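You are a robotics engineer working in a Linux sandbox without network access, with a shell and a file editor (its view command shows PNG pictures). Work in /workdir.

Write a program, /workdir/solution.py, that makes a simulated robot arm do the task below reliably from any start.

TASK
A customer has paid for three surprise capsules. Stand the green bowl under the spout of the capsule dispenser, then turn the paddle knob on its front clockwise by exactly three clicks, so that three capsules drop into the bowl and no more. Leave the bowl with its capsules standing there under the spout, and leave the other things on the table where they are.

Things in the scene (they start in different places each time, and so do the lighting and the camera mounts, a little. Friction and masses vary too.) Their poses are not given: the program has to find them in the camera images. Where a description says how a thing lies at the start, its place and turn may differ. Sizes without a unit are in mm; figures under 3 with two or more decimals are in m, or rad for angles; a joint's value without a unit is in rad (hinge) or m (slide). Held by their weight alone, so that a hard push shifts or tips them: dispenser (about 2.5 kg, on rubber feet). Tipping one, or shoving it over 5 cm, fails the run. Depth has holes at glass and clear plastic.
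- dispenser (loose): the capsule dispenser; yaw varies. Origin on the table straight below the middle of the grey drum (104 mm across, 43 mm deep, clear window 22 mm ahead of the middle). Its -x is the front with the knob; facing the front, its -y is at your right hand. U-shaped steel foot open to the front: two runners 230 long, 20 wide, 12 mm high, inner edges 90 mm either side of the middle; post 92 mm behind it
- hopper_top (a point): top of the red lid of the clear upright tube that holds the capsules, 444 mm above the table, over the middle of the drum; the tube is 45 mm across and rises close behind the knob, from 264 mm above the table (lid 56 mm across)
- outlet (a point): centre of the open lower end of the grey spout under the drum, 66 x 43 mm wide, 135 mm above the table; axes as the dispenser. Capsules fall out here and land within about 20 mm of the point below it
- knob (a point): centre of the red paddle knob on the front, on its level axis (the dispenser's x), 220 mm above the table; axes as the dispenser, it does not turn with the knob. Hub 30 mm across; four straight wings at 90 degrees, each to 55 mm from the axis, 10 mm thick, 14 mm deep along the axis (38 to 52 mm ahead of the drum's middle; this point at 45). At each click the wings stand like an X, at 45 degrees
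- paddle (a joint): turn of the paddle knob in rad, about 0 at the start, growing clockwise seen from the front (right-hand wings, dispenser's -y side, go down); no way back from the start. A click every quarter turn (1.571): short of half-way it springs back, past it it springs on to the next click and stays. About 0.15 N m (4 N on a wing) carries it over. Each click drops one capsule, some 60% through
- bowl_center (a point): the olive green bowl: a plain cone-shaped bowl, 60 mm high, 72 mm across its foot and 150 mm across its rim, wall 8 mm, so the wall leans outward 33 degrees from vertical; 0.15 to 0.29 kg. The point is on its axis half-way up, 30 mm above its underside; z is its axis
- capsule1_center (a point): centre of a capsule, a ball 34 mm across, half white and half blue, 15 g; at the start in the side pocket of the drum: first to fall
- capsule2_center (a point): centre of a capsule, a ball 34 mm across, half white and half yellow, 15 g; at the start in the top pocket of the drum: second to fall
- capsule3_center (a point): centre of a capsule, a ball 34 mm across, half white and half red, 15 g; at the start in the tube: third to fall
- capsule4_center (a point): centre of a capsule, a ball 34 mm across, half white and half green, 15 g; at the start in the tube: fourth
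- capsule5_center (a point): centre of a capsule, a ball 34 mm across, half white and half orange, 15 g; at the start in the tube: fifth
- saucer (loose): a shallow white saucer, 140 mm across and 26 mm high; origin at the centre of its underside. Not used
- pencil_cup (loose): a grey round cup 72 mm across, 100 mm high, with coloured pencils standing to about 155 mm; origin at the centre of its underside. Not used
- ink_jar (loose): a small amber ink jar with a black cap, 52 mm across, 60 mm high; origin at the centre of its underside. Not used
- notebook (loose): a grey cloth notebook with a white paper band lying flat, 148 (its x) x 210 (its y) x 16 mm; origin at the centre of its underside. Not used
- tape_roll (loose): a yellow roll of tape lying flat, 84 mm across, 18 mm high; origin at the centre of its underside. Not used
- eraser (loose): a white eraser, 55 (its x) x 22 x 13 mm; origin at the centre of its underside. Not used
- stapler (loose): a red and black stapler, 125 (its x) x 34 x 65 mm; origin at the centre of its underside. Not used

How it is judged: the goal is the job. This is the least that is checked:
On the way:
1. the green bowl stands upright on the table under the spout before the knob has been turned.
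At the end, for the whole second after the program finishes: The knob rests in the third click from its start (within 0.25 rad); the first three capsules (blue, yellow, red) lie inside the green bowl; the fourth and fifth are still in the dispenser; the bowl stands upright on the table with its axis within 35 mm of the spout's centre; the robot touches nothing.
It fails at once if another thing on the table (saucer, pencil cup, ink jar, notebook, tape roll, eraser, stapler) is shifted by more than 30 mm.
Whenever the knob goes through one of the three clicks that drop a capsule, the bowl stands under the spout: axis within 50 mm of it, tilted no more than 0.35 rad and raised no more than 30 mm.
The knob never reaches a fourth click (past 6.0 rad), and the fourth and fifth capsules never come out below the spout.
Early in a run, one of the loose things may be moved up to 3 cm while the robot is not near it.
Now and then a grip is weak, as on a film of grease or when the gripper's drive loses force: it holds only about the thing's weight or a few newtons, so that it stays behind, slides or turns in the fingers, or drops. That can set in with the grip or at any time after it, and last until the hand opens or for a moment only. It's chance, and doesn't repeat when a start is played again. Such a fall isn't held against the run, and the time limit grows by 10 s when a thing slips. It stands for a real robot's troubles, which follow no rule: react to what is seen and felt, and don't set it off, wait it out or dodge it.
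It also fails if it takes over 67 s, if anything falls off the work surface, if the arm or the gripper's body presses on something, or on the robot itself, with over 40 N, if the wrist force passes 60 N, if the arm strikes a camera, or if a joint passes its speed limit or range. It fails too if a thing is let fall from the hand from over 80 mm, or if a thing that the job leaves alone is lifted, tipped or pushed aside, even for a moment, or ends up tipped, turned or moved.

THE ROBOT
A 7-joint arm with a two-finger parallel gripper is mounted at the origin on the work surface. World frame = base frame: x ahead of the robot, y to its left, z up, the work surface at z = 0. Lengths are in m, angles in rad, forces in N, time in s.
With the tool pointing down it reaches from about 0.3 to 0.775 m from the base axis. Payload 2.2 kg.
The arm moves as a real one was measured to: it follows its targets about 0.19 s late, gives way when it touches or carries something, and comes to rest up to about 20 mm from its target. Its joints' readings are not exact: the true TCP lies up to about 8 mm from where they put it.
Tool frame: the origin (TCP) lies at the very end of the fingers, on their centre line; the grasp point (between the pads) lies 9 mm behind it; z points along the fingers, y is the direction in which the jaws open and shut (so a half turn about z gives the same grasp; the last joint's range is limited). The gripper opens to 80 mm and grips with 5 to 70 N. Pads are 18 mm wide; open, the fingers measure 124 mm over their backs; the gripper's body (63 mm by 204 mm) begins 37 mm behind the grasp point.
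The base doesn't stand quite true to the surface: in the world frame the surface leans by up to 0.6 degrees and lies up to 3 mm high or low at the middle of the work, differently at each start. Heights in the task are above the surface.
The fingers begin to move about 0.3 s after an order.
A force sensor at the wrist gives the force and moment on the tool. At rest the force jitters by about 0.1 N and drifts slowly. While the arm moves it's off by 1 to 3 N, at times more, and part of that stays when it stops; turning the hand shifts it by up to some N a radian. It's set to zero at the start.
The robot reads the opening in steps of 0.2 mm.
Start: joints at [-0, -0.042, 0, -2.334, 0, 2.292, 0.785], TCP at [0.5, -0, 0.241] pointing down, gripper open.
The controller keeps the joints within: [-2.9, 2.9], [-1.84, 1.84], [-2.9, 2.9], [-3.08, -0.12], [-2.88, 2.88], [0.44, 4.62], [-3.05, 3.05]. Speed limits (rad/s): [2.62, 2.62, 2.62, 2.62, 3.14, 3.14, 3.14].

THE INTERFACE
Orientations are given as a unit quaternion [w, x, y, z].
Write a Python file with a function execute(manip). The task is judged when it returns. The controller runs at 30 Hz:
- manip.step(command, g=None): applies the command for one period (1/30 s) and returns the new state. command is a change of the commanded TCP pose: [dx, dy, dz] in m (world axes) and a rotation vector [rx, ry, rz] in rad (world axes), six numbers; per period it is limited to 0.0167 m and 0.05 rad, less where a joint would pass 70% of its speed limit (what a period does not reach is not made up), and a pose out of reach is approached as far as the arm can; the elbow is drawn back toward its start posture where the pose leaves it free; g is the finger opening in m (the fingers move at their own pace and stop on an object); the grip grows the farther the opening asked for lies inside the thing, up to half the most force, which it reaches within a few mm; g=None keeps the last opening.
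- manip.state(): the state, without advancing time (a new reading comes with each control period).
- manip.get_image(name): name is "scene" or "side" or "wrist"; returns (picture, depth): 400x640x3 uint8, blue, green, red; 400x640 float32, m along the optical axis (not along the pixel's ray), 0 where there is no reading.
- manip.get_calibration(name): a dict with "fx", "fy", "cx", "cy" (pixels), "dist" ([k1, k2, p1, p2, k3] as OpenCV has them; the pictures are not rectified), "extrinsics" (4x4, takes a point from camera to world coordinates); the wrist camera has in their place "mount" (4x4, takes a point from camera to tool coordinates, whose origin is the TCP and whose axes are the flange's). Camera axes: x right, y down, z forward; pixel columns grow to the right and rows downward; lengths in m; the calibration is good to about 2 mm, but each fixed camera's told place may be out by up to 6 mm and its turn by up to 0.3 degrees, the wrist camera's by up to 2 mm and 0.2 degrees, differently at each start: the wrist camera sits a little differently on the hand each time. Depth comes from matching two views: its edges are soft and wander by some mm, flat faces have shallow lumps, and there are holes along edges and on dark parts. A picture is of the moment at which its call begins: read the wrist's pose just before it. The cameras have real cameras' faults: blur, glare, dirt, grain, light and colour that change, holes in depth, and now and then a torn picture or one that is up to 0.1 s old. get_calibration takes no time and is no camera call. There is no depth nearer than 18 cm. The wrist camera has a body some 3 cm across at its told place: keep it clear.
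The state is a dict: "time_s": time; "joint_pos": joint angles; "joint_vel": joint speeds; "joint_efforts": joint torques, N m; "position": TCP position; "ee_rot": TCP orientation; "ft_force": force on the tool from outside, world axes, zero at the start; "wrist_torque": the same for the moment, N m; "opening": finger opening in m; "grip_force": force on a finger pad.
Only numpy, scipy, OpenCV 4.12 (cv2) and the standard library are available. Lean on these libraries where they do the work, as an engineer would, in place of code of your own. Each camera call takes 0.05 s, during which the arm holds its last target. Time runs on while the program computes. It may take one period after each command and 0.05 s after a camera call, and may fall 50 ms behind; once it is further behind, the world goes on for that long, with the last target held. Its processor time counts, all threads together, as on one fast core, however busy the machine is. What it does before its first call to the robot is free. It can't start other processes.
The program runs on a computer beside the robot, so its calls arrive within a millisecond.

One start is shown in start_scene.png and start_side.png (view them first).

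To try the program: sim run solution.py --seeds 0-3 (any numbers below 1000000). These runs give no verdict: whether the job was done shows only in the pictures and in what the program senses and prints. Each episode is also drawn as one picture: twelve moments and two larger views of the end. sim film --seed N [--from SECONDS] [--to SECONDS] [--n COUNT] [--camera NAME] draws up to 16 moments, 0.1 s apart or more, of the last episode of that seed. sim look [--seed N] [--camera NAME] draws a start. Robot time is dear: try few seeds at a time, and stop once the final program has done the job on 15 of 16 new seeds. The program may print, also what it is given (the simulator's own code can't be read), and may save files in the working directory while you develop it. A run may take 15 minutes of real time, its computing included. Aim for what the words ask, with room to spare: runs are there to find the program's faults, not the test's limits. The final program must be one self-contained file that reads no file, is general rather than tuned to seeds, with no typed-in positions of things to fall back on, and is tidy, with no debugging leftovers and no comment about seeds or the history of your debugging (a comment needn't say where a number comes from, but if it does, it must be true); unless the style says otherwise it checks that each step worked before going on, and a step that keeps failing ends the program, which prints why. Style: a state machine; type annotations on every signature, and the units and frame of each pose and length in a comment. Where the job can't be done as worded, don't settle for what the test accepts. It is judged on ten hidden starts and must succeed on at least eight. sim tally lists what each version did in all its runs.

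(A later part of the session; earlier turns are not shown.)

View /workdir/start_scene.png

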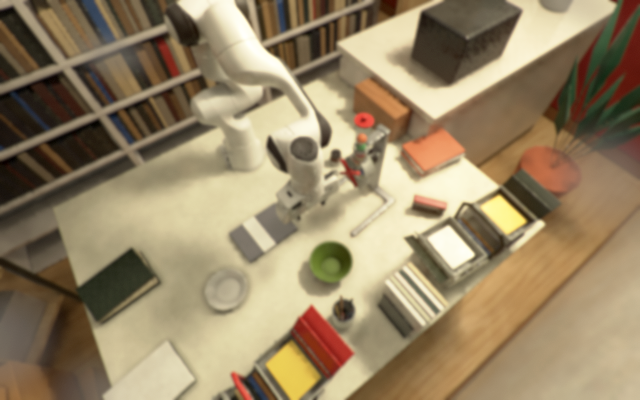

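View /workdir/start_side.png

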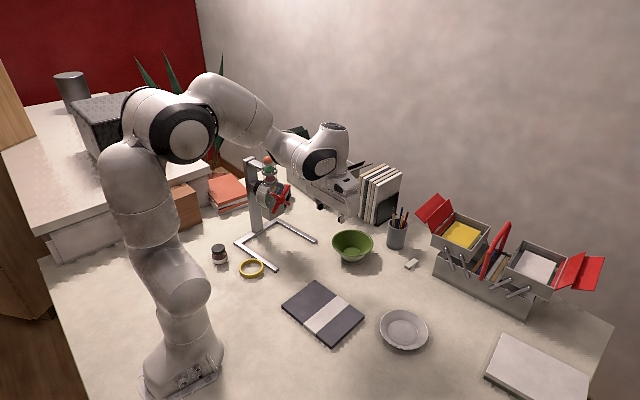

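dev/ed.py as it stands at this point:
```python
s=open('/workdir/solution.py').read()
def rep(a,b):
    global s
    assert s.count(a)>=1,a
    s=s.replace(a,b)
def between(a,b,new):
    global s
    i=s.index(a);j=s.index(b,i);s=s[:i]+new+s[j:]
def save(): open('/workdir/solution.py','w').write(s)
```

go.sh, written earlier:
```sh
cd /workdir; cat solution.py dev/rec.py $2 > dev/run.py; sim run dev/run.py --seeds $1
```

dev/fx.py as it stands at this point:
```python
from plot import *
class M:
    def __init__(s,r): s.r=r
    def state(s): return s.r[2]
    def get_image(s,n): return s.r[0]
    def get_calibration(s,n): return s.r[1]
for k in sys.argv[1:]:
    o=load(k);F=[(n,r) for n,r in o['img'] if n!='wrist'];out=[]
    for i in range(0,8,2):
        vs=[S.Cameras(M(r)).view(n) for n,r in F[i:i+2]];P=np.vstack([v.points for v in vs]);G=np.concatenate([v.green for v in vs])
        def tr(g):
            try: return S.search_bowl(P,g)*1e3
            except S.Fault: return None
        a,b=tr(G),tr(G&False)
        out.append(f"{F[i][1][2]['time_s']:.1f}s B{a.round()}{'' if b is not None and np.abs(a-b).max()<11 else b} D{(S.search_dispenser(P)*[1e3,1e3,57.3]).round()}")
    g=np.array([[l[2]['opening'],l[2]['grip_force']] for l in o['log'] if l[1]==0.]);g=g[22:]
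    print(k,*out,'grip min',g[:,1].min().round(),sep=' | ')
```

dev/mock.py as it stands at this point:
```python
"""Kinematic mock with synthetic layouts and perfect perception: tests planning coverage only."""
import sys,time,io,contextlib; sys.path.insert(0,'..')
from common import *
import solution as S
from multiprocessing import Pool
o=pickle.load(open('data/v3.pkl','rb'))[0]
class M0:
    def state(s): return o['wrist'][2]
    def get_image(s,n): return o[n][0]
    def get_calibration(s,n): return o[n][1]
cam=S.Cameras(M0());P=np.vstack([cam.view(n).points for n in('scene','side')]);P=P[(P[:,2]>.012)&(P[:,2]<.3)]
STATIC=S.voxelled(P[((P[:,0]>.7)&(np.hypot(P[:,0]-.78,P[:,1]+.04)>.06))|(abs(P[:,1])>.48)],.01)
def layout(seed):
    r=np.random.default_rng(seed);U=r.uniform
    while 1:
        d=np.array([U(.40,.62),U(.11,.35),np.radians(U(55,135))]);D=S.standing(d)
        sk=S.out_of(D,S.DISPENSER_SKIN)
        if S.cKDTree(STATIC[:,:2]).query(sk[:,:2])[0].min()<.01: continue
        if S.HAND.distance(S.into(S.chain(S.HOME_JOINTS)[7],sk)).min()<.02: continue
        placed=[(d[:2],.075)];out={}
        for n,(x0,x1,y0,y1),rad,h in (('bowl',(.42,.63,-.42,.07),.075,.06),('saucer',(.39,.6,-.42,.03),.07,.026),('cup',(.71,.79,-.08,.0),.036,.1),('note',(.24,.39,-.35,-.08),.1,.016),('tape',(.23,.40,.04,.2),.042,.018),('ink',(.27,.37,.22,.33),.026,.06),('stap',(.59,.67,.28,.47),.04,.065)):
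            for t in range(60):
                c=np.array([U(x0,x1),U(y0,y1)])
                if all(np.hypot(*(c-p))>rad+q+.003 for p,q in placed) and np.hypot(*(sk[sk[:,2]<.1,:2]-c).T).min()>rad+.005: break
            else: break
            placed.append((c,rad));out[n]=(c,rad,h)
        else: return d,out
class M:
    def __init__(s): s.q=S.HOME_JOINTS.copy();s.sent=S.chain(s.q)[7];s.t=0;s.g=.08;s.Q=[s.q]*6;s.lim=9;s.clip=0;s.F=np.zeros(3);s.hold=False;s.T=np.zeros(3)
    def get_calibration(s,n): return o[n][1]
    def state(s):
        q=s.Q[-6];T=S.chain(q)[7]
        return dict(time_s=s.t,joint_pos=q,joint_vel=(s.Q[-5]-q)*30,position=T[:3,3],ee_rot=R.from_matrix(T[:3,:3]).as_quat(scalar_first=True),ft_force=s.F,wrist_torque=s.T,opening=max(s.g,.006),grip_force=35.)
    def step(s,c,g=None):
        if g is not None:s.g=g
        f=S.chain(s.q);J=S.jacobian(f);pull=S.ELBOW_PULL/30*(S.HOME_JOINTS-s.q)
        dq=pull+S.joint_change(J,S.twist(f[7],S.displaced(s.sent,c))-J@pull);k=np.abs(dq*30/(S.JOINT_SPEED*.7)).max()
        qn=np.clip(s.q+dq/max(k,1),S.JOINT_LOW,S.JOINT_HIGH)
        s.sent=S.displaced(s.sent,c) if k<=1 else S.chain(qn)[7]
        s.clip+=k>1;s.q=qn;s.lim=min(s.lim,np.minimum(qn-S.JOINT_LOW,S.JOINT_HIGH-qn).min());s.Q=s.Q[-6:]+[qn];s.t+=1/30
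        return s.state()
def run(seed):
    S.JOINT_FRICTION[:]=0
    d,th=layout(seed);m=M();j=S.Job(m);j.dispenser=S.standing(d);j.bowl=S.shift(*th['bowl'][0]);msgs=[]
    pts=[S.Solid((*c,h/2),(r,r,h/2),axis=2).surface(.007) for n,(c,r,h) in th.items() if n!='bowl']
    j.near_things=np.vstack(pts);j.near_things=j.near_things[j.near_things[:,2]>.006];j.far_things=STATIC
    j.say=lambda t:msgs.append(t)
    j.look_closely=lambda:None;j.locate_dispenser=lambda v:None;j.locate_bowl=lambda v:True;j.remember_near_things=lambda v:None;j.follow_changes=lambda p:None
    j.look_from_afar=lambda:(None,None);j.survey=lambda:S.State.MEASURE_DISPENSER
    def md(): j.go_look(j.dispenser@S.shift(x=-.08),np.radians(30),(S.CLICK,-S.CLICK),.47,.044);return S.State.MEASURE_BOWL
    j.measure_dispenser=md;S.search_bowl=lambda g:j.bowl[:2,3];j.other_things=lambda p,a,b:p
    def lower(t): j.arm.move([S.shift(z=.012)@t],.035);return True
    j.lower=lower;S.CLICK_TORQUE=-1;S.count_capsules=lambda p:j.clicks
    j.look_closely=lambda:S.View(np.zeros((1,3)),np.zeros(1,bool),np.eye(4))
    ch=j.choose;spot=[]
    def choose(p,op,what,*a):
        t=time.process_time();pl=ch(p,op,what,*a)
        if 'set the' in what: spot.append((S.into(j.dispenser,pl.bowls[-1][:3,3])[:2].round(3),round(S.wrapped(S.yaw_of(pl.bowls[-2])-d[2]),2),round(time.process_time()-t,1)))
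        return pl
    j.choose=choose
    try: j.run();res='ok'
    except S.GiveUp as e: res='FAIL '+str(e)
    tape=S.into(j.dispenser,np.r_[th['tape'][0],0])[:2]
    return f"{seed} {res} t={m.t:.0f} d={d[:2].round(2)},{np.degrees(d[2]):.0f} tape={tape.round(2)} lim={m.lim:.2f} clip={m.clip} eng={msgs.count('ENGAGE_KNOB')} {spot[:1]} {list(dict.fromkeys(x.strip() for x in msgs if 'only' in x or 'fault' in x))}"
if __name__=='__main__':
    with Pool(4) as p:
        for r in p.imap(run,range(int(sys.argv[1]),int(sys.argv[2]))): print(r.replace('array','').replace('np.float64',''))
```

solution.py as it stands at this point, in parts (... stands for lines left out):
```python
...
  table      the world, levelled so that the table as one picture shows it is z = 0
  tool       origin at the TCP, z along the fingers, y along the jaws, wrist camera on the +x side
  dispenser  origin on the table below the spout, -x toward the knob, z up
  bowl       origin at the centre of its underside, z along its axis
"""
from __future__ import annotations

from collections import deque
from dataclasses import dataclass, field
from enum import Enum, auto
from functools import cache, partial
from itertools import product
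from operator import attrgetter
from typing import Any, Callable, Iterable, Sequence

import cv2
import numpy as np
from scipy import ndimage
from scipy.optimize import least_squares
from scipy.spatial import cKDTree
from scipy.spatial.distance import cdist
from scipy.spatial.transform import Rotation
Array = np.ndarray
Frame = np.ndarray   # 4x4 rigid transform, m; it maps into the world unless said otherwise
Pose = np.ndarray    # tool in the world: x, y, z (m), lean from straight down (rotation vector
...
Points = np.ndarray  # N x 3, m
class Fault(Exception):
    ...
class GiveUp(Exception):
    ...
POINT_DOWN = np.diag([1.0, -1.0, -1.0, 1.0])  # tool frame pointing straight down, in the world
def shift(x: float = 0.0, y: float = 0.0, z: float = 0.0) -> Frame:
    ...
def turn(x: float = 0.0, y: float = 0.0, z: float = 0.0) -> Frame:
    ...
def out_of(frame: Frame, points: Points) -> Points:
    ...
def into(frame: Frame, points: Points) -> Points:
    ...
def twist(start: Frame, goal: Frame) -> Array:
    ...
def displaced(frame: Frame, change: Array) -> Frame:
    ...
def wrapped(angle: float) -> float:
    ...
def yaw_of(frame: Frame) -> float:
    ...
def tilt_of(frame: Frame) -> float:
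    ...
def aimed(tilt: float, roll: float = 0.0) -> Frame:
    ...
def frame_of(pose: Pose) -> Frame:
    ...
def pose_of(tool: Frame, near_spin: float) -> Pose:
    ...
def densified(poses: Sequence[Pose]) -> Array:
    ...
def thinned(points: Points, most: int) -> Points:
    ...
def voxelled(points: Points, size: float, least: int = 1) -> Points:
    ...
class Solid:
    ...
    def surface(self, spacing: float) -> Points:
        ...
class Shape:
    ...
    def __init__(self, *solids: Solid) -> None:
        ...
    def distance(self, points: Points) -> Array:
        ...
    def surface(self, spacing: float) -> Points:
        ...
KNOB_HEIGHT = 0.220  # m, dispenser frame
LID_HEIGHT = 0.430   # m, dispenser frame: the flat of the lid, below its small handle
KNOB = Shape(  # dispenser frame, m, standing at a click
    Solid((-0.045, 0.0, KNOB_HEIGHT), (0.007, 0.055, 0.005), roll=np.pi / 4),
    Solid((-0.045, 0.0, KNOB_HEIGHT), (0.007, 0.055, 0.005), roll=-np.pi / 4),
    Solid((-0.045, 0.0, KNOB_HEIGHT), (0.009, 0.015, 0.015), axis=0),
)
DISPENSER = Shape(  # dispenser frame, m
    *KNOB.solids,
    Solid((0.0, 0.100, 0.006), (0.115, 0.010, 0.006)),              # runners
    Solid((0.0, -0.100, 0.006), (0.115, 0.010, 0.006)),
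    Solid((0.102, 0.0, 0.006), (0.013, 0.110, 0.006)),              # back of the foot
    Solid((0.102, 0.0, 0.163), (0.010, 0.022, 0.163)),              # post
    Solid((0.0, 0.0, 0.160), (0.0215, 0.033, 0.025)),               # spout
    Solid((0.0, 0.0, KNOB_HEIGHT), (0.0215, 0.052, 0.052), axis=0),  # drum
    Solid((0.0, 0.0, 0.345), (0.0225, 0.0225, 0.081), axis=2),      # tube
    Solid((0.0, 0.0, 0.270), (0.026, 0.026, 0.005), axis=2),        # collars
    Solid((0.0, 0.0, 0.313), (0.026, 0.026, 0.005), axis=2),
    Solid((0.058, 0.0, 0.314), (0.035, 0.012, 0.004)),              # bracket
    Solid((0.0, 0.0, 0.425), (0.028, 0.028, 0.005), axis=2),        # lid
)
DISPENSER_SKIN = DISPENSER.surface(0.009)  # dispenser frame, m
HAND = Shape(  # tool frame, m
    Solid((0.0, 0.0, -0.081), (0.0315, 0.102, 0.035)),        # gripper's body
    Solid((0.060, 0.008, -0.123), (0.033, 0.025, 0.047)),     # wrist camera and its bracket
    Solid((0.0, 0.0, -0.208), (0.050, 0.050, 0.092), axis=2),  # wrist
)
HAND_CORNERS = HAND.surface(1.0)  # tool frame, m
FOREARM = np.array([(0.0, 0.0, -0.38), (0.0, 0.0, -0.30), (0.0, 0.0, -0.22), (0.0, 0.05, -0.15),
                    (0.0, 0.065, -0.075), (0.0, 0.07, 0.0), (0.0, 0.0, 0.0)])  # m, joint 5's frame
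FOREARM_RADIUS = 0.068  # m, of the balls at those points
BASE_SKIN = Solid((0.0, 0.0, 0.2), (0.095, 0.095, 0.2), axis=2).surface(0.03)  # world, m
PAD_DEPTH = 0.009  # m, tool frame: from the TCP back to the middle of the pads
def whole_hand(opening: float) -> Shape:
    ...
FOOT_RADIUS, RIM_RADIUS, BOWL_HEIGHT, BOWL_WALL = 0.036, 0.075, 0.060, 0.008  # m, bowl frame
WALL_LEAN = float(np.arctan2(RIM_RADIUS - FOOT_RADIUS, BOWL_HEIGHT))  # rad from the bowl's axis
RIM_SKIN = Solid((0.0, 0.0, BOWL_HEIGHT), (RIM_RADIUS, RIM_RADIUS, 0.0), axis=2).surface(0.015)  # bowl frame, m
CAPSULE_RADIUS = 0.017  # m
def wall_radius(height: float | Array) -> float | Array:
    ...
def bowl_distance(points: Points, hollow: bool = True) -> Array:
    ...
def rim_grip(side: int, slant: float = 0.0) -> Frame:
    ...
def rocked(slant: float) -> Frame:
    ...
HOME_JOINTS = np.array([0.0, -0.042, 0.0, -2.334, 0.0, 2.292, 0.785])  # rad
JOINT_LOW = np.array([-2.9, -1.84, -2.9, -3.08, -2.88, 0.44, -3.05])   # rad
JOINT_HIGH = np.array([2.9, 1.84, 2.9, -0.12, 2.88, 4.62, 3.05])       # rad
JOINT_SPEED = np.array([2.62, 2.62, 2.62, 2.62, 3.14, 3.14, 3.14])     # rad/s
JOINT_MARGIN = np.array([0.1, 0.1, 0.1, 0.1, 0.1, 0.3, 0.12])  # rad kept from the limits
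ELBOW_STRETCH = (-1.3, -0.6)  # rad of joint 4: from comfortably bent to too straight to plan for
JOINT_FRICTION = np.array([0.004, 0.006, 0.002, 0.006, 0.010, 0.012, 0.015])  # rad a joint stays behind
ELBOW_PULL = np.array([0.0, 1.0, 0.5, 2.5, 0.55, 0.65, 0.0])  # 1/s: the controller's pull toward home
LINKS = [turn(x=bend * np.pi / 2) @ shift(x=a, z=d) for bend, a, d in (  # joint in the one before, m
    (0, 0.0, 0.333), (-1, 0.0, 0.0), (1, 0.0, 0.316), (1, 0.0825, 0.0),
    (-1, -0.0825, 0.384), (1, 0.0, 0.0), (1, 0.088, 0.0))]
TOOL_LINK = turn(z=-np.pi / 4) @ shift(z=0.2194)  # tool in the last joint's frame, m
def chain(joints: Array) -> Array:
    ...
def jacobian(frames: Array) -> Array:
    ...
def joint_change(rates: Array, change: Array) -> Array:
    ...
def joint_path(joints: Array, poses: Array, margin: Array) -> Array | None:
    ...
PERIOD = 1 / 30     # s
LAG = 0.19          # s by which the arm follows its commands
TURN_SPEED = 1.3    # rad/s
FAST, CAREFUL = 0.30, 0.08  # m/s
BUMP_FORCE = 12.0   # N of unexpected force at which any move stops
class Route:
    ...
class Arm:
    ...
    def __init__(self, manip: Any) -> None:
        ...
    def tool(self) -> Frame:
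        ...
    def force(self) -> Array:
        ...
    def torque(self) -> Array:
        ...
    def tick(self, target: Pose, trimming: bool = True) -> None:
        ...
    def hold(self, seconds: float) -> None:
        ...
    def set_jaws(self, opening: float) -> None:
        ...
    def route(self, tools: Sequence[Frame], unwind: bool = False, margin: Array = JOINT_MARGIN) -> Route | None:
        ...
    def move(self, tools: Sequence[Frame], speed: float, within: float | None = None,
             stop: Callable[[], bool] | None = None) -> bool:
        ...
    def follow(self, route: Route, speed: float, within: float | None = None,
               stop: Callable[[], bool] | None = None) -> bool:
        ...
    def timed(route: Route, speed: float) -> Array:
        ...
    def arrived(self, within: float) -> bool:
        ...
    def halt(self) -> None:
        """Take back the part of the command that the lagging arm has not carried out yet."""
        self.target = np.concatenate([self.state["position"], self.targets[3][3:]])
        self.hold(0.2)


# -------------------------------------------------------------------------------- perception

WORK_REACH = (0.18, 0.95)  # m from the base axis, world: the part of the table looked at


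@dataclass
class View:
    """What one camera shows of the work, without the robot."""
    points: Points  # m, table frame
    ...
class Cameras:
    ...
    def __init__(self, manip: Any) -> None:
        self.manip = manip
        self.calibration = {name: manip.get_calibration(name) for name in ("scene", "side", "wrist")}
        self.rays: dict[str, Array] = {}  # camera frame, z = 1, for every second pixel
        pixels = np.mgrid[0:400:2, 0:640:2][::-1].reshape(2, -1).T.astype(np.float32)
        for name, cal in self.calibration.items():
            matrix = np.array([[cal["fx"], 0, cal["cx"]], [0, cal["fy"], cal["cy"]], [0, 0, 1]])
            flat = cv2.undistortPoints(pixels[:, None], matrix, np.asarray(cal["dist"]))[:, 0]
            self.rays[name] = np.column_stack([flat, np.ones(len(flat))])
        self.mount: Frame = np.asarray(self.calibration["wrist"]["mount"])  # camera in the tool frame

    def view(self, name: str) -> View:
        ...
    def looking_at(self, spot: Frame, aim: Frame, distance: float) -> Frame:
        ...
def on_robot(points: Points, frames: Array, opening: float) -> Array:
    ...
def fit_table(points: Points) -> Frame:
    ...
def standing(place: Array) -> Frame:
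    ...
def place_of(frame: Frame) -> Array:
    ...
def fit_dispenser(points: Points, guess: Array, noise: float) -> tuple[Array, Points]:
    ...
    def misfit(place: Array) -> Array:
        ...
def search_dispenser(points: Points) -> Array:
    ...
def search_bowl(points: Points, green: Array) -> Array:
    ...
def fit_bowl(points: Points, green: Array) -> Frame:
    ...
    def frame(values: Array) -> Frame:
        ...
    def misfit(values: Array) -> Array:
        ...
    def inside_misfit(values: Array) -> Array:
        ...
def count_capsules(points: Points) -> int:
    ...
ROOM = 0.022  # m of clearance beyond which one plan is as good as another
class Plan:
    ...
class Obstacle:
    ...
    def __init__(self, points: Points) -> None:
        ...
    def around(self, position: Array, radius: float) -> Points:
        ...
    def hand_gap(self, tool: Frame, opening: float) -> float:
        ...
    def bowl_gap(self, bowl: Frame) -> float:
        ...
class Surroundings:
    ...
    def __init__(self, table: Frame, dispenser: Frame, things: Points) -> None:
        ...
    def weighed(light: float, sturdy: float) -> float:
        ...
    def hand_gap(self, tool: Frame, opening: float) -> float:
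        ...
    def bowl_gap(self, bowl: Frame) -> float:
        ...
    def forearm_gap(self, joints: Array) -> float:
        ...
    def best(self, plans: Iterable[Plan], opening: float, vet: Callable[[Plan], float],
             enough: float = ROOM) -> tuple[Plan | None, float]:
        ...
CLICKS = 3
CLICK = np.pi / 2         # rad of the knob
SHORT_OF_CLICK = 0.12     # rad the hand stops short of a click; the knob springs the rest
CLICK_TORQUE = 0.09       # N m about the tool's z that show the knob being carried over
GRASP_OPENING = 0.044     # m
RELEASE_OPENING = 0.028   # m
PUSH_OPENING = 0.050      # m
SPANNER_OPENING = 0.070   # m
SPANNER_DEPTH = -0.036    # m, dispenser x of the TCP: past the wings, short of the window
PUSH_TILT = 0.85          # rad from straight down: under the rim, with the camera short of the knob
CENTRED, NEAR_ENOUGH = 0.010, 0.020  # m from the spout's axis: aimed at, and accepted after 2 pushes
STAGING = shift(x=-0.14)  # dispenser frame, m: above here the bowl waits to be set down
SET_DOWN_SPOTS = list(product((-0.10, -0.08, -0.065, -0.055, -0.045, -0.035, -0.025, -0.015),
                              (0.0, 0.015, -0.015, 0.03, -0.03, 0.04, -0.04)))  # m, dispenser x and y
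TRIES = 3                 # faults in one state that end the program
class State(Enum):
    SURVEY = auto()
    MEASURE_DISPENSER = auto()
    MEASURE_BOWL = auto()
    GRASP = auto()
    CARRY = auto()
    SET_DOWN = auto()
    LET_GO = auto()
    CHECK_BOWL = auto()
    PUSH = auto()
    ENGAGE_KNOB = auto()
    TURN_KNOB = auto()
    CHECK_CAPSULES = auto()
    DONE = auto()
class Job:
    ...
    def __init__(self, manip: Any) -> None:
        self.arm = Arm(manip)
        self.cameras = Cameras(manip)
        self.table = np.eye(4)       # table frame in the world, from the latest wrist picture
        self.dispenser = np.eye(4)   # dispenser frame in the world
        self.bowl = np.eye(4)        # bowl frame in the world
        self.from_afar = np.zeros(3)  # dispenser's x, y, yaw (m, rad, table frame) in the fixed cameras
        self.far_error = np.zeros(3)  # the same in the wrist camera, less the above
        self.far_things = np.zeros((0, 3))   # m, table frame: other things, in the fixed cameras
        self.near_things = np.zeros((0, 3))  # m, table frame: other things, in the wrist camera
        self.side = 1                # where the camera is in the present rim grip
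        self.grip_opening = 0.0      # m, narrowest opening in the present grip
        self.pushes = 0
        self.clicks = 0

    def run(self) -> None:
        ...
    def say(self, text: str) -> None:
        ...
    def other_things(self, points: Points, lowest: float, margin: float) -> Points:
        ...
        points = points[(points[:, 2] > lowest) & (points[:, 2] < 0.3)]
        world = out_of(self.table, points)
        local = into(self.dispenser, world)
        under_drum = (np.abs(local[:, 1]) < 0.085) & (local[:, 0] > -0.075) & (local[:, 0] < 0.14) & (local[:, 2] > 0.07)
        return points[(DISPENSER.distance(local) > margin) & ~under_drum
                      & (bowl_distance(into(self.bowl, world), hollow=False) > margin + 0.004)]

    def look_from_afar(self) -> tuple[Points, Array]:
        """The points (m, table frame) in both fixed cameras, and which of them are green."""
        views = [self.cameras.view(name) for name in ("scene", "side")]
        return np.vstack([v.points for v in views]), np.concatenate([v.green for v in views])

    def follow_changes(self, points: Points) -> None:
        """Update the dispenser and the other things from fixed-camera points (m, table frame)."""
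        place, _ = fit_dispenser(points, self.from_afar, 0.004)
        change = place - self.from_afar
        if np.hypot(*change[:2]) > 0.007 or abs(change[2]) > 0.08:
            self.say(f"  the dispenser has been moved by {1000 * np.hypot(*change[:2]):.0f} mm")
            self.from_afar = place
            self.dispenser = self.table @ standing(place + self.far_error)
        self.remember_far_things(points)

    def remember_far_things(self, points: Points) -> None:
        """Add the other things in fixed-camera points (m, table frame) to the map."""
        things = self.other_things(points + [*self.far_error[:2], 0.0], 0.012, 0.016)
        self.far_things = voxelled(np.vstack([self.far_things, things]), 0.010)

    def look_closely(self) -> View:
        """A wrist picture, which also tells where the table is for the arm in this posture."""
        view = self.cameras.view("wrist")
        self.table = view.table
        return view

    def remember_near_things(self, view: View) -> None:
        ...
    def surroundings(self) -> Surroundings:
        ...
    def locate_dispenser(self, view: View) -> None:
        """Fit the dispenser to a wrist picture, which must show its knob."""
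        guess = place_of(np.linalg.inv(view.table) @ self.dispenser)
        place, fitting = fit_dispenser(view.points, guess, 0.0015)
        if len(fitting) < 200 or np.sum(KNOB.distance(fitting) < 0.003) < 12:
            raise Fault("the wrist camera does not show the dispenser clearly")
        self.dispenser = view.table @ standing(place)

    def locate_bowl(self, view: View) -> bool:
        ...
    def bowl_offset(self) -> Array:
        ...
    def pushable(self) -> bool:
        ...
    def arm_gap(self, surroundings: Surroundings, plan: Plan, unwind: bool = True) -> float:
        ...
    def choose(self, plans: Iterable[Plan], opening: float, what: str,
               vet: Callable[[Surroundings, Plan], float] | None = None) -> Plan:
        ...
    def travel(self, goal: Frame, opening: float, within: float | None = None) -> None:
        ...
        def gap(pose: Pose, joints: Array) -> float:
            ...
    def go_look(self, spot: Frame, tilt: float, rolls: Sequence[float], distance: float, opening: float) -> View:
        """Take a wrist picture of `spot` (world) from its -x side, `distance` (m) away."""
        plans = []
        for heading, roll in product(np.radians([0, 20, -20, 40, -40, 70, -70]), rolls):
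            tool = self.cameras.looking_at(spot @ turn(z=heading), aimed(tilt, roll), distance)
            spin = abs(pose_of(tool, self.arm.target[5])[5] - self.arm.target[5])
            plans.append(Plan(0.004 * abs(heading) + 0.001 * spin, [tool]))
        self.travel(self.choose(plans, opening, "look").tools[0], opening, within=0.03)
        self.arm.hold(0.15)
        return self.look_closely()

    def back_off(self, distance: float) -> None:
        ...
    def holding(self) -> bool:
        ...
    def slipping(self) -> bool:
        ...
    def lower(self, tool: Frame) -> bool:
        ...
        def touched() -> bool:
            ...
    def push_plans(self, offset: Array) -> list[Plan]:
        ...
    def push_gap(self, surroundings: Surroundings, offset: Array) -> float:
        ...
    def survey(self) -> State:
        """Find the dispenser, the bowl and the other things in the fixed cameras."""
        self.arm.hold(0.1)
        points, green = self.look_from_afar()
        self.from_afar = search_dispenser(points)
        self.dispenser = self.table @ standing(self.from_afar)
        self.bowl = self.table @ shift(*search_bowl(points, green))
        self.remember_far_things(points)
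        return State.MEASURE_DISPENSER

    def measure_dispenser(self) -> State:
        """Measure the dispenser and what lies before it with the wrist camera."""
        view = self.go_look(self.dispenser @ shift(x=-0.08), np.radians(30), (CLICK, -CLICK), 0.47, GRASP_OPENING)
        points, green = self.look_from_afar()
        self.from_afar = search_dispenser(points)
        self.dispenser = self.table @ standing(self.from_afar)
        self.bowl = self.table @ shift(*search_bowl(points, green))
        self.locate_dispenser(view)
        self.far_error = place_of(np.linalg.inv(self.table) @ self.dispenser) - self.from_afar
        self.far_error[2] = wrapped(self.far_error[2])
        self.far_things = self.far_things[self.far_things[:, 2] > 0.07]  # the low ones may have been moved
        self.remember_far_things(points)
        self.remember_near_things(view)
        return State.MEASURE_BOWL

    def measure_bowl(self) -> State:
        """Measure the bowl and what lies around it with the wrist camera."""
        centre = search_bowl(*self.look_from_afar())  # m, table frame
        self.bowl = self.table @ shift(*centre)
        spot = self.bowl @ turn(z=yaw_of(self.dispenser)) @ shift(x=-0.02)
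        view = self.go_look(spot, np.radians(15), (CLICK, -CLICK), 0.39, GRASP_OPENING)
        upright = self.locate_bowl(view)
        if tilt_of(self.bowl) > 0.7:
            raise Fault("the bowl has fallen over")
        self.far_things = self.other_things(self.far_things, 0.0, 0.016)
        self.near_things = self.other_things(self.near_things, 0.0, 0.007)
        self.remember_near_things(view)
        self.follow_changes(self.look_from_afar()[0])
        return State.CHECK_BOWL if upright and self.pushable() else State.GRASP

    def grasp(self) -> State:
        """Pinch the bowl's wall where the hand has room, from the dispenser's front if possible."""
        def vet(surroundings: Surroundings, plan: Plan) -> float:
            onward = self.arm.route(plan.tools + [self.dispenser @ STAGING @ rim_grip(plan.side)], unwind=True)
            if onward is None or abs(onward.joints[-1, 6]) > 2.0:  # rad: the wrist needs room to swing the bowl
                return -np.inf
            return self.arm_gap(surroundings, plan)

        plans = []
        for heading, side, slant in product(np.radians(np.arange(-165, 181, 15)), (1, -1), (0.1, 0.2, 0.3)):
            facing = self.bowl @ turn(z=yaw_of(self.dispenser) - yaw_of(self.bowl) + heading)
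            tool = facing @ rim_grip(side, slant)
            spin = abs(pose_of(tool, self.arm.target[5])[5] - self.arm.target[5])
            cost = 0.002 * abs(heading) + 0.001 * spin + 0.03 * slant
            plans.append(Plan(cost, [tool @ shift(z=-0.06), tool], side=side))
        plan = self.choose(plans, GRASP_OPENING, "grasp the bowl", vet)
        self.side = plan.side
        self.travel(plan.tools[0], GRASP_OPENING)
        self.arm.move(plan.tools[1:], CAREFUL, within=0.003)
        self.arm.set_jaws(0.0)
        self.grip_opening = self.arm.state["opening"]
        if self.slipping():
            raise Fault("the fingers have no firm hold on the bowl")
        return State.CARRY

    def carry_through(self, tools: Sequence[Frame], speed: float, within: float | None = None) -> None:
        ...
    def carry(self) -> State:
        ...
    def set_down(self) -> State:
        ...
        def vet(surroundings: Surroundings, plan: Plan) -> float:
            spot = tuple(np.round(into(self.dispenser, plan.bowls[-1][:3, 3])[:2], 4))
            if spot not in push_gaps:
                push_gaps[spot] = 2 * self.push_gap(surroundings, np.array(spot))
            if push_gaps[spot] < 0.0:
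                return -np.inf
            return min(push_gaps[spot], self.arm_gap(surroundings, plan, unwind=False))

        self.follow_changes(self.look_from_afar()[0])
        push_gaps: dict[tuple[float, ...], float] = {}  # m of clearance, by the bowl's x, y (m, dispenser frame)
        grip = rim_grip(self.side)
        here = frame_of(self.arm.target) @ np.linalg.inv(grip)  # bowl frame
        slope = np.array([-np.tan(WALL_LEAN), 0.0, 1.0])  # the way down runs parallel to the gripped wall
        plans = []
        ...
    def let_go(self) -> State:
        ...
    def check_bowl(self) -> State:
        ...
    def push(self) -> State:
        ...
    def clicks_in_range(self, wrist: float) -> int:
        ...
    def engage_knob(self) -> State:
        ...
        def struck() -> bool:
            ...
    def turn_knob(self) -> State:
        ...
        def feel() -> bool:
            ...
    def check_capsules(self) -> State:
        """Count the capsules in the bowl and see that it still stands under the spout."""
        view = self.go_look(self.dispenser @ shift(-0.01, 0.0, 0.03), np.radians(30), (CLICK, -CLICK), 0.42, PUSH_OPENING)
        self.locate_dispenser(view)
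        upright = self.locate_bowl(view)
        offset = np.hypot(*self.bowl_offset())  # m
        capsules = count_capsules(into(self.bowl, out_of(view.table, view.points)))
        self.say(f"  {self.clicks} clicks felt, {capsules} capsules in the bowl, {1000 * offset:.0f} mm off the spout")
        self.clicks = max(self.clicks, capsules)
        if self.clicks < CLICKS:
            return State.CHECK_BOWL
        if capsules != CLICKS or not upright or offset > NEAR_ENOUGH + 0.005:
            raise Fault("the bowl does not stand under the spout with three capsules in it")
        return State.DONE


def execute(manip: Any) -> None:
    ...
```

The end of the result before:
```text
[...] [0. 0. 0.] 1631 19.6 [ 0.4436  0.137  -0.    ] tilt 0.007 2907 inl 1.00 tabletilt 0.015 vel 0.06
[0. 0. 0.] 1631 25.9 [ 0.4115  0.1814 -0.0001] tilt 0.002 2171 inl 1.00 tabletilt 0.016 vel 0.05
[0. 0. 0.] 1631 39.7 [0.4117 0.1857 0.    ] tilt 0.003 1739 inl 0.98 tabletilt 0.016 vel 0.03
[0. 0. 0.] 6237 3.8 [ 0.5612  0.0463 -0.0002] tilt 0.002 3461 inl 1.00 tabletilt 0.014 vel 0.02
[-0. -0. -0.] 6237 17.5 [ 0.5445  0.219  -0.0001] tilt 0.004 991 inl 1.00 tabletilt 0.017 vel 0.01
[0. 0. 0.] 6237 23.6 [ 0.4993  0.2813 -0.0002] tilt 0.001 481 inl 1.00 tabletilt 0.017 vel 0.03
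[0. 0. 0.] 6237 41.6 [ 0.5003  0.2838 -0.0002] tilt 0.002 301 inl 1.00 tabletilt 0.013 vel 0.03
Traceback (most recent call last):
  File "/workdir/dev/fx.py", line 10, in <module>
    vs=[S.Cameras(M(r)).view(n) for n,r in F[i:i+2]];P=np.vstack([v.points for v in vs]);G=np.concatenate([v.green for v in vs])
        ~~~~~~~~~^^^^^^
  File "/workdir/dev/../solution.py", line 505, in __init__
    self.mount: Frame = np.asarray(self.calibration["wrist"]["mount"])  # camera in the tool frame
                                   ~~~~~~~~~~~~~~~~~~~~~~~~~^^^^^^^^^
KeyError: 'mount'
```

```bash
cd /workdir/dev; sed -i "s/def get_calibration(s,n): return s.r\[1\]/def get_calibration(s,n): return {**s.r[1],'mount':np.eye(4)}/" fx.py; python3 fx.py 8586 3115 8633 3955 7790 955 356 8366 1631 6237 2013 1454
```

```text
8586 | 0.1s B[ 498. -187.] D[610. 120.  66.] | 2.6s B[ 513. -177.] D[611. 121.  67.] | 2.8s B[ 513. -177.] D[612. 121.  67.] | 5.0s B[ 513. -177.] D[611. 122.  66.] | grip min | 0.0
3115 | 0.1s B[ 468. -372.] D[461. 179.  66.] | 1.6s B[ 468. -372.] D[461. 180.  66.] | 1.8s B[ 468. -372.] D[462. 180.  66.] | 5.0s B[ 493. -382.] D[461. 178.  66.] | grip min | 33.0
8633 | 0.1s B[ 588. -407.] D[483. 174.  90.] | 2.4s B[ 608. -412.] D[483. 173.  90.] | 2.5s B[ 608. -412.] D[484. 173.  91.] | 6.0s B[ 608. -412.] D[480. 171.  91.] | grip min | 33.0
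3955 | 0.1s B[ 428. -262.] D[589. 210.  74.] | 2.3s B[ 428. -262.] D[589. 212.  74.] | 2.4s B[ 428. -262.] D[589. 211.  74.] | 5.4s B[ 448. -272.] D[589. 211.  74.] | grip min | 33.0
7790 | 0.1s B[ 598. -142.] D[515. 204.  96.] | 2.2s B[ 598. -142.] D[516. 204.  96.] | 2.4s B[ 598. -142.] D[517. 204.  96.] | 4.3s B[ 573. -132.] D[515. 205.  95.] | grip min | 32.0
955 | 0.1s B[ 558. -247.] D[477. 228.  79.] | 1.5s B[ 563. -247.] D[475. 228.  78.] | 1.6s B[ 563. -247.] D[477. 228.  78.] | 4.6s B[ 583. -252.] D[475. 227.  79.] | grip min | 33.0
356 | 0.1s B[588.  -2.] D[516. 329.  92.] | 1.8s B[588.  -2.] D[516. 342.  91.] | 2.0s B[588.  -2.] D[516. 342.  91.] | 3.5s B[578.  -7.] D[515. 342.  91.] | grip min | 32.0
8366 | 0.1s B[ 448. -362.] D[515. 265. 108.] | 2.1s B[ 463. -362.] D[515. 266. 107.] | 2.2s B[ 463. -362.] D[515. 265. 106.] | 5.1s B[ 463. -362.] D[518. 265. 107.] | grip min | 32.0
1631 | 0.1s B[503. -47.] D[407. 195.  70.] | 1.7s B[498. -47.] D[408. 195.  71.] | 1.8s B[498. -47.] D[408. 194.  71.] | 4.1s B[488. -22.] D[409. 194.  71.] | grip min | 33.0
6237 | 0.1s B[533.  48.] D[489. 288. 134.] | 2.0s B[548.  58.] D[489. 288. 134.] | 2.1s B[548.  53.] D[489. 288. 133.] | 3.9s B[548.  53.] D[488. 288. 133.] | grip min | 32.0
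2013 | 0.1s B[ 478. -247.] D[474. 274.  59.] | 1.8s B[ 478. -247.] D[474. 275.  59.] | 1.9s B[ 478. -247.] D[474. 275.  59.] | 4.8s B[ 483. -267.] D[473. 274.  59.] | grip min | 33.0
1454 | 0.1s B[473.  53.] D[473. 288.  99.] | 2.0s B[473.  53.] D[474. 288.  99.] | 2.1s B[473.  53.] D[474. 288.  99.] | 3.7s B[478.  38.] D[473. 288.  99.] | grip min | 33.0
```

```bash
cd /workdir/dev; python3 - <<'E'
from ed import *
between('''        self.from_afar = np.zeros(3)''','''        self.far_things = np''','''        self.far_shifts = np.zeros((2, 3))   # m, table frame: make each fixed camera agree with the wrist's
''')
between('''    def look_from_afar(''','''    def look_closely''','''    def look_from_afar(self) -> tuple[Points, Array]:
        """The points (m, table frame) in both fixed cameras, and which of them are green."""
        views = [self.cameras.view(name) for name in FIXED_CAMERAS]
        return (np.vstack([view.points + offset for view, offset in zip(views, self.far_shifts)]),
                np.concatenate([view.green for view in views]))

    def dispenser_place(self) -> Array:
        """The dispenser's x, y (m) and yaw (rad) in the table frame."""
        return place_of(np.linalg.inv(self.table) @ self.dispenser)

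    def follow_changes(self, points: Points, green: Array) -> None:
        """Update the dispenser and the other things from fixed-camera points (m, table frame)."""
        known = self.dispenser_place()
        place, _ = fit_dispenser(points, known, 0.004)
        if np.hypot(*(place - known)[:2]) > 0.010 or abs(place[2] - known[2]) > 0.1:
            self.say(f"  the dispenser has been moved by {1000 * np.hypot(*(place - known)[:2]):.0f} mm")
            self.dispenser = self.table @ standing(place)
        things = self.other_things(points[~green], 0.012, 0.016)
        self.far_things = voxelled(np.vstack([self.far_things, things]), 0.010)

''')
rep('''        guess = place_of(np.linalg.inv(view.table) @ self.dispenser)
        place, fitting = fit_dispenser(view.points, guess, 0.0015)''','''        place, fitting = fit_dispenser(view.points, self.dispenser_place(), 0.0015)''')
between('''        self.arm.hold(0.1)
''','''    def grasp(''','''        self.arm.hold(0.1)
        points, green = self.look_from_afar()
        self.dispenser = self.table @ standing(search_dispenser(points))
        self.bowl = self.table @ shift(*search_bowl(points, green))
        self.follow_changes(points, green)
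        return State.MEASURE_DISPENSER

    def measure_dispenser(self) -> State:
        """Measure the dispenser and what lies before it with the wrist camera."""
        view = self.go_look(self.dispenser @ shift(x=-0.08), 0.52, (CLICK, -CLICK), 0.47, GRASP_OPENING)
        self.locate_dispenser(view)
        place = self.dispenser_place()
        for offset, name in zip(self.far_shifts, FIXED_CAMERAS):
            with suppress(Fault):  # the arm may hide the dispenser from this camera
                seen, fitting = fit_dispenser(self.cameras.view(name).points, place, 0.004)
                if len(fitting) > 100:
                    offset[:2] = (place - seen)[:2]
        points, green = self.look_from_afar()
        self.bowl = self.table @ shift(*search_bowl(points, green))
        self.far_things = self.far_things[self.far_things[:, 2] > 0.07]  # the low ones are seen afresh
        self.follow_changes(points, green)
        self.remember_near_things(view)
        return State.MEASURE_BOWL

    def measure_bowl(self) -> State:
        """Measure the bowl and what lies around it from close by, just before it is grasped."""
        self.bowl = self.table @ shift(*search_bowl(*self.look_from_afar()))
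        spot = self.bowl @ turn(z=yaw_of(self.dispenser)) @ shift(x=-0.025)
        view = self.go_look(spot, 0.35, (CLICK, -CLICK), 0.31, GRASP_OPENING)
        upright = self.locate_bowl(view)
        if tilt_of(self.bowl) > 0.7:
            raise Fault("the bowl has fallen over")
        self.far_things = self.other_things(self.far_things, 0.0, 0.016)
        self.near_things = self.other_things(self.near_things, 0.0, 0.007)
        self.remember_near_things(view)
        self.follow_changes(*self.look_from_afar())
        return State.CHECK_BOWL if upright and self.pushable() else State.GRASP

''')
rep("self.follow_changes(self.look_from_afar()[0])","self.follow_changes(*self.look_from_afar())")
rep("from collections import deque\n","from collections import deque\nfrom contextlib import suppress\n")
rep('''WORK_REACH =''','''FIXED_CAMERAS = ("scene", "side")
WORK_REACH =''')
rep('for name in ("scene", "side", "wrist")}','for name in (*FIXED_CAMERAS, "wrist")}')
rep("self.dispenser @ shift(-0.01, 0.0, 0.03), np.radians(30),","self.dispenser @ shift(-0.01, 0.0, 0.03), 0.52,")
rep('''        """Take a wrist picture of `spot` (world) from its -x side, `distance` (m) away."""
''','''        """Take a wrist picture of `spot` (world) from about its -x side, `distance` (m) away.

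        The tool has a `tilt` and one of `rolls` (rad, see `aimed`) and its jaws at `opening` (m).
        """
''')
rep("np.radians([0, 20, -20, 40, -40, 70, -70])","np.radians([0, 20, -20, 40, -40, 70, -70, 110, -110])")
save()
E
sed -i 's/j.follow_changes=lambda p:None/j.follow_changes=lambda p,g:None/; s/S.search_bowl=lambda g:/S.search_bowl=lambda p,g:/' mock.py
cat > hook.py <<'E'


def HOOK(job, r):
    """Fault injection: loosen the jaws during the carry, in a different way for each layout."""
    k=int(abs(r.m.get_calibration('scene')['extrinsics'][0,3])*1e6)%10000
    state,delay,g,dur={3115:('CARRY',2.9,.0085,99),8633:('CARRY',3.2,.02,99),7790:('CARRY',0.2,.0062,99),955:('CARRY',2.2,.0075,.3),3955:('SET_DOWN',0.8,.012,99)}[k]
    st={'t':None,'over':False};step=r.m.step
    class W:
        def __getattr__(s,n): return getattr(m,n)
        def step(s,c,gg=None):
            t=m.state()['time_s']
            if st['t'] is None and r.says and r.says[-1][1]==state: st['t']=t+delay
            if st['t'] is not None and t>st['t'] and not st['over']:
                if gg or t>st['t']+dur: st['over']=True
                else: gg=g
            return m.step(c,gg)
    m=r.m;r.m=W()
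E
sh go.sh 1,3,4,5,6 dev/hook.py > out.txt; grep -v -E "printed|quarter" out.txt
```

```text
seed 1: ran (54.99 s, 0.66 s of it while the program computed)
  peaks (forces smoothed over 0.04 s; joint_speed as a share of its limit): {'wrist_N': 7.97, 'joint_speed': 0.49}
      0.0 s  SURVEY
      0.1 s  MEASURE_DISPENSER
      1.7 s  MEASURE_BOWL
      5.1 s  GRASP
      8.4 s  CARRY
     11.9 s    fault: the bowl slipped
     11.9 s  LET_GO
     16.8 s  MEASURE_BOWL
     18.1 s  GRASP
     21.9 s  CARRY
     23.9 s  SET_DOWN
     29.2 s  CHECK_BOWL
     31.9 s    the bowl is 66 mm short of the spout and -18 mm to its left
     31.9 s  PUSH
     37.1 s  CHECK_BOWL
     39.7 s    the bowl is 1 mm short of the spout and 7 mm to its left
     39.7 s  ENGAGE_KNOB
     43.7 s  TURN_KNOB
     49.6 s  CHECK_CAPSULES
     53.4 s    3 clicks felt, 3 capsules in the bowl, 6 mm off the spout
     53.4 s  DONE
    disp [0.465 0.178 1.148] file 3115
seed 3: ran (57.03 s, 1.43 s of it while the program computed)
  peaks (forces smoothed over 0.04 s; joint_speed as a share of its limit): {'wrist_N': 7.32, 'joint_speed': 0.51}
      0.0 s  SURVEY
      0.1 s  MEASURE_DISPENSER
      2.4 s  MEASURE_BOWL
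      5.9 s  GRASP
     12.4 s  CARRY
     13.4 s    fault: the bowl slipped
     13.4 s  LET_GO
     16.0 s  MEASURE_BOWL
     17.6 s  GRASP
     20.8 s  CARRY
     25.0 s  SET_DOWN
     30.8 s  CHECK_BOWL
     32.9 s    the bowl is 105 mm short of the spout and 4 mm to its left
     32.9 s  PUSH
     39.1 s  CHECK_BOWL
     40.6 s    the bowl is 1 mm short of the spout and 1 mm to its left
     40.6 s  ENGAGE_KNOB
     45.5 s  TURN_KNOB
     51.4 s  CHECK_CAPSULES
     55.5 s    3 clicks felt, 3 capsules in the bowl, 0 mm off the spout
     55.5 s  DONE
    disp [0.484 0.168 1.576] file 8633
seed 4: ran (42.43 s, 0.62 s of it while the program computed)
  peaks (forces smoothed over 0.04 s; joint_speed as a share of its limit): {'wrist_N': 6.38, 'joint_speed': 0.48}
      0.0 s  SURVEY
      0.1 s  MEASURE_DISPENSER
      2.3 s  MEASURE_BOWL
      5.5 s  GRASP
      9.3 s  CARRY
     12.8 s  SET_DOWN
     16.1 s  CHECK_BOWL
     18.9 s    the bowl is 124 mm short of the spout and 1 mm to its left
     18.9 s  PUSH
     18.9 s    only 10 mm of room to push the bowl
     24.8 s  CHECK_BOWL
     27.3 s    the bowl is -4 mm short of the spout and -0 mm to its left
     27.3 s  ENGAGE_KNOB
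     31.3 s  TURN_KNOB
     37.2 s  CHECK_CAPSULES
     40.9 s    3 clicks felt, 3 capsules in the bowl, 4 mm off the spout
     40.9 s  DONE
    disp [0.599 0.208 1.286] file 3955
seed 5: ran (41.22 s, 0.63 s of it while the program computed)
  peaks (forces smoothed over 0.04 s; joint_speed as a share of its limit): {'wrist_N': 5.8, 'joint_speed': 0.47}
      0.0 s  SURVEY
      0.1 s  MEASURE_DISPENSER
      2.3 s  MEASURE_BOWL
      4.9 s  GRASP
      9.2 s  CARRY
     12.2 s  SET_DOWN
     17.5 s  CHECK_BOWL
     19.6 s    the bowl is 62 mm short of the spout and 4 mm to its left
     19.6 s  PUSH
     24.2 s  CHECK_BOWL
     25.8 s    the bowl is -0 mm short of the spout and -2 mm to its left
     25.8 s  ENGAGE_KNOB
     29.6 s  TURN_KNOB
     35.5 s  CHECK_CAPSULES
     39.7 s    3 clicks felt, 3 capsules in the bowl, 3 mm off the spout
     39.7 s  DONE
    disp [0.524 0.202 1.658] file 7790
seed 6: ran (54.16 s, 0.99 s of it while the program computed)
  peaks (forces smoothed over 0.04 s; joint_speed as a share of its limit): {'wrist_N': 7.76, 'joint_speed': 0.46}
      0.0 s  SURVEY
      0.1 s  MEASURE_DISPENSER
      1.5 s  MEASURE_BOWL
      4.7 s  GRASP
      7.8 s  CARRY
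     10.6 s    fault: the bowl slipped
     10.6 s  LET_GO
     16.1 s  MEASURE_BOWL
     17.2 s  GRASP
     21.7 s  CARRY
     24.9 s  SET_DOWN
     30.4 s  CHECK_BOWL
     32.4 s    the bowl is 58 mm short of the spout and -0 mm to its left
     32.4 s  PUSH
     37.0 s  CHECK_BOWL
     38.5 s    the bowl is -2 mm short of the spout and -1 mm to its left
     38.5 s  ENGAGE_KNOB
     42.9 s  TURN_KNOB
     48.8 s  CHECK_CAPSULES
     52.6 s    3 clicks felt, 3 capsules in the bowl, 3 mm off the spout
     52.6 s  DONE
    disp [0.478 0.222 1.351] file 955
seed 1 drawn, picture: /workdir/pics/film_34_1.png
seed 3 drawn, picture: /workdir/pics/film_34_3.png
seed 4 drawn, picture: /workdir/pics/film_34_4.png
seed 5 drawn, picture: /workdir/pics/film_34_5.png
seed 6 drawn, picture: /workdir/pics/film_34_6.png
5 run
```

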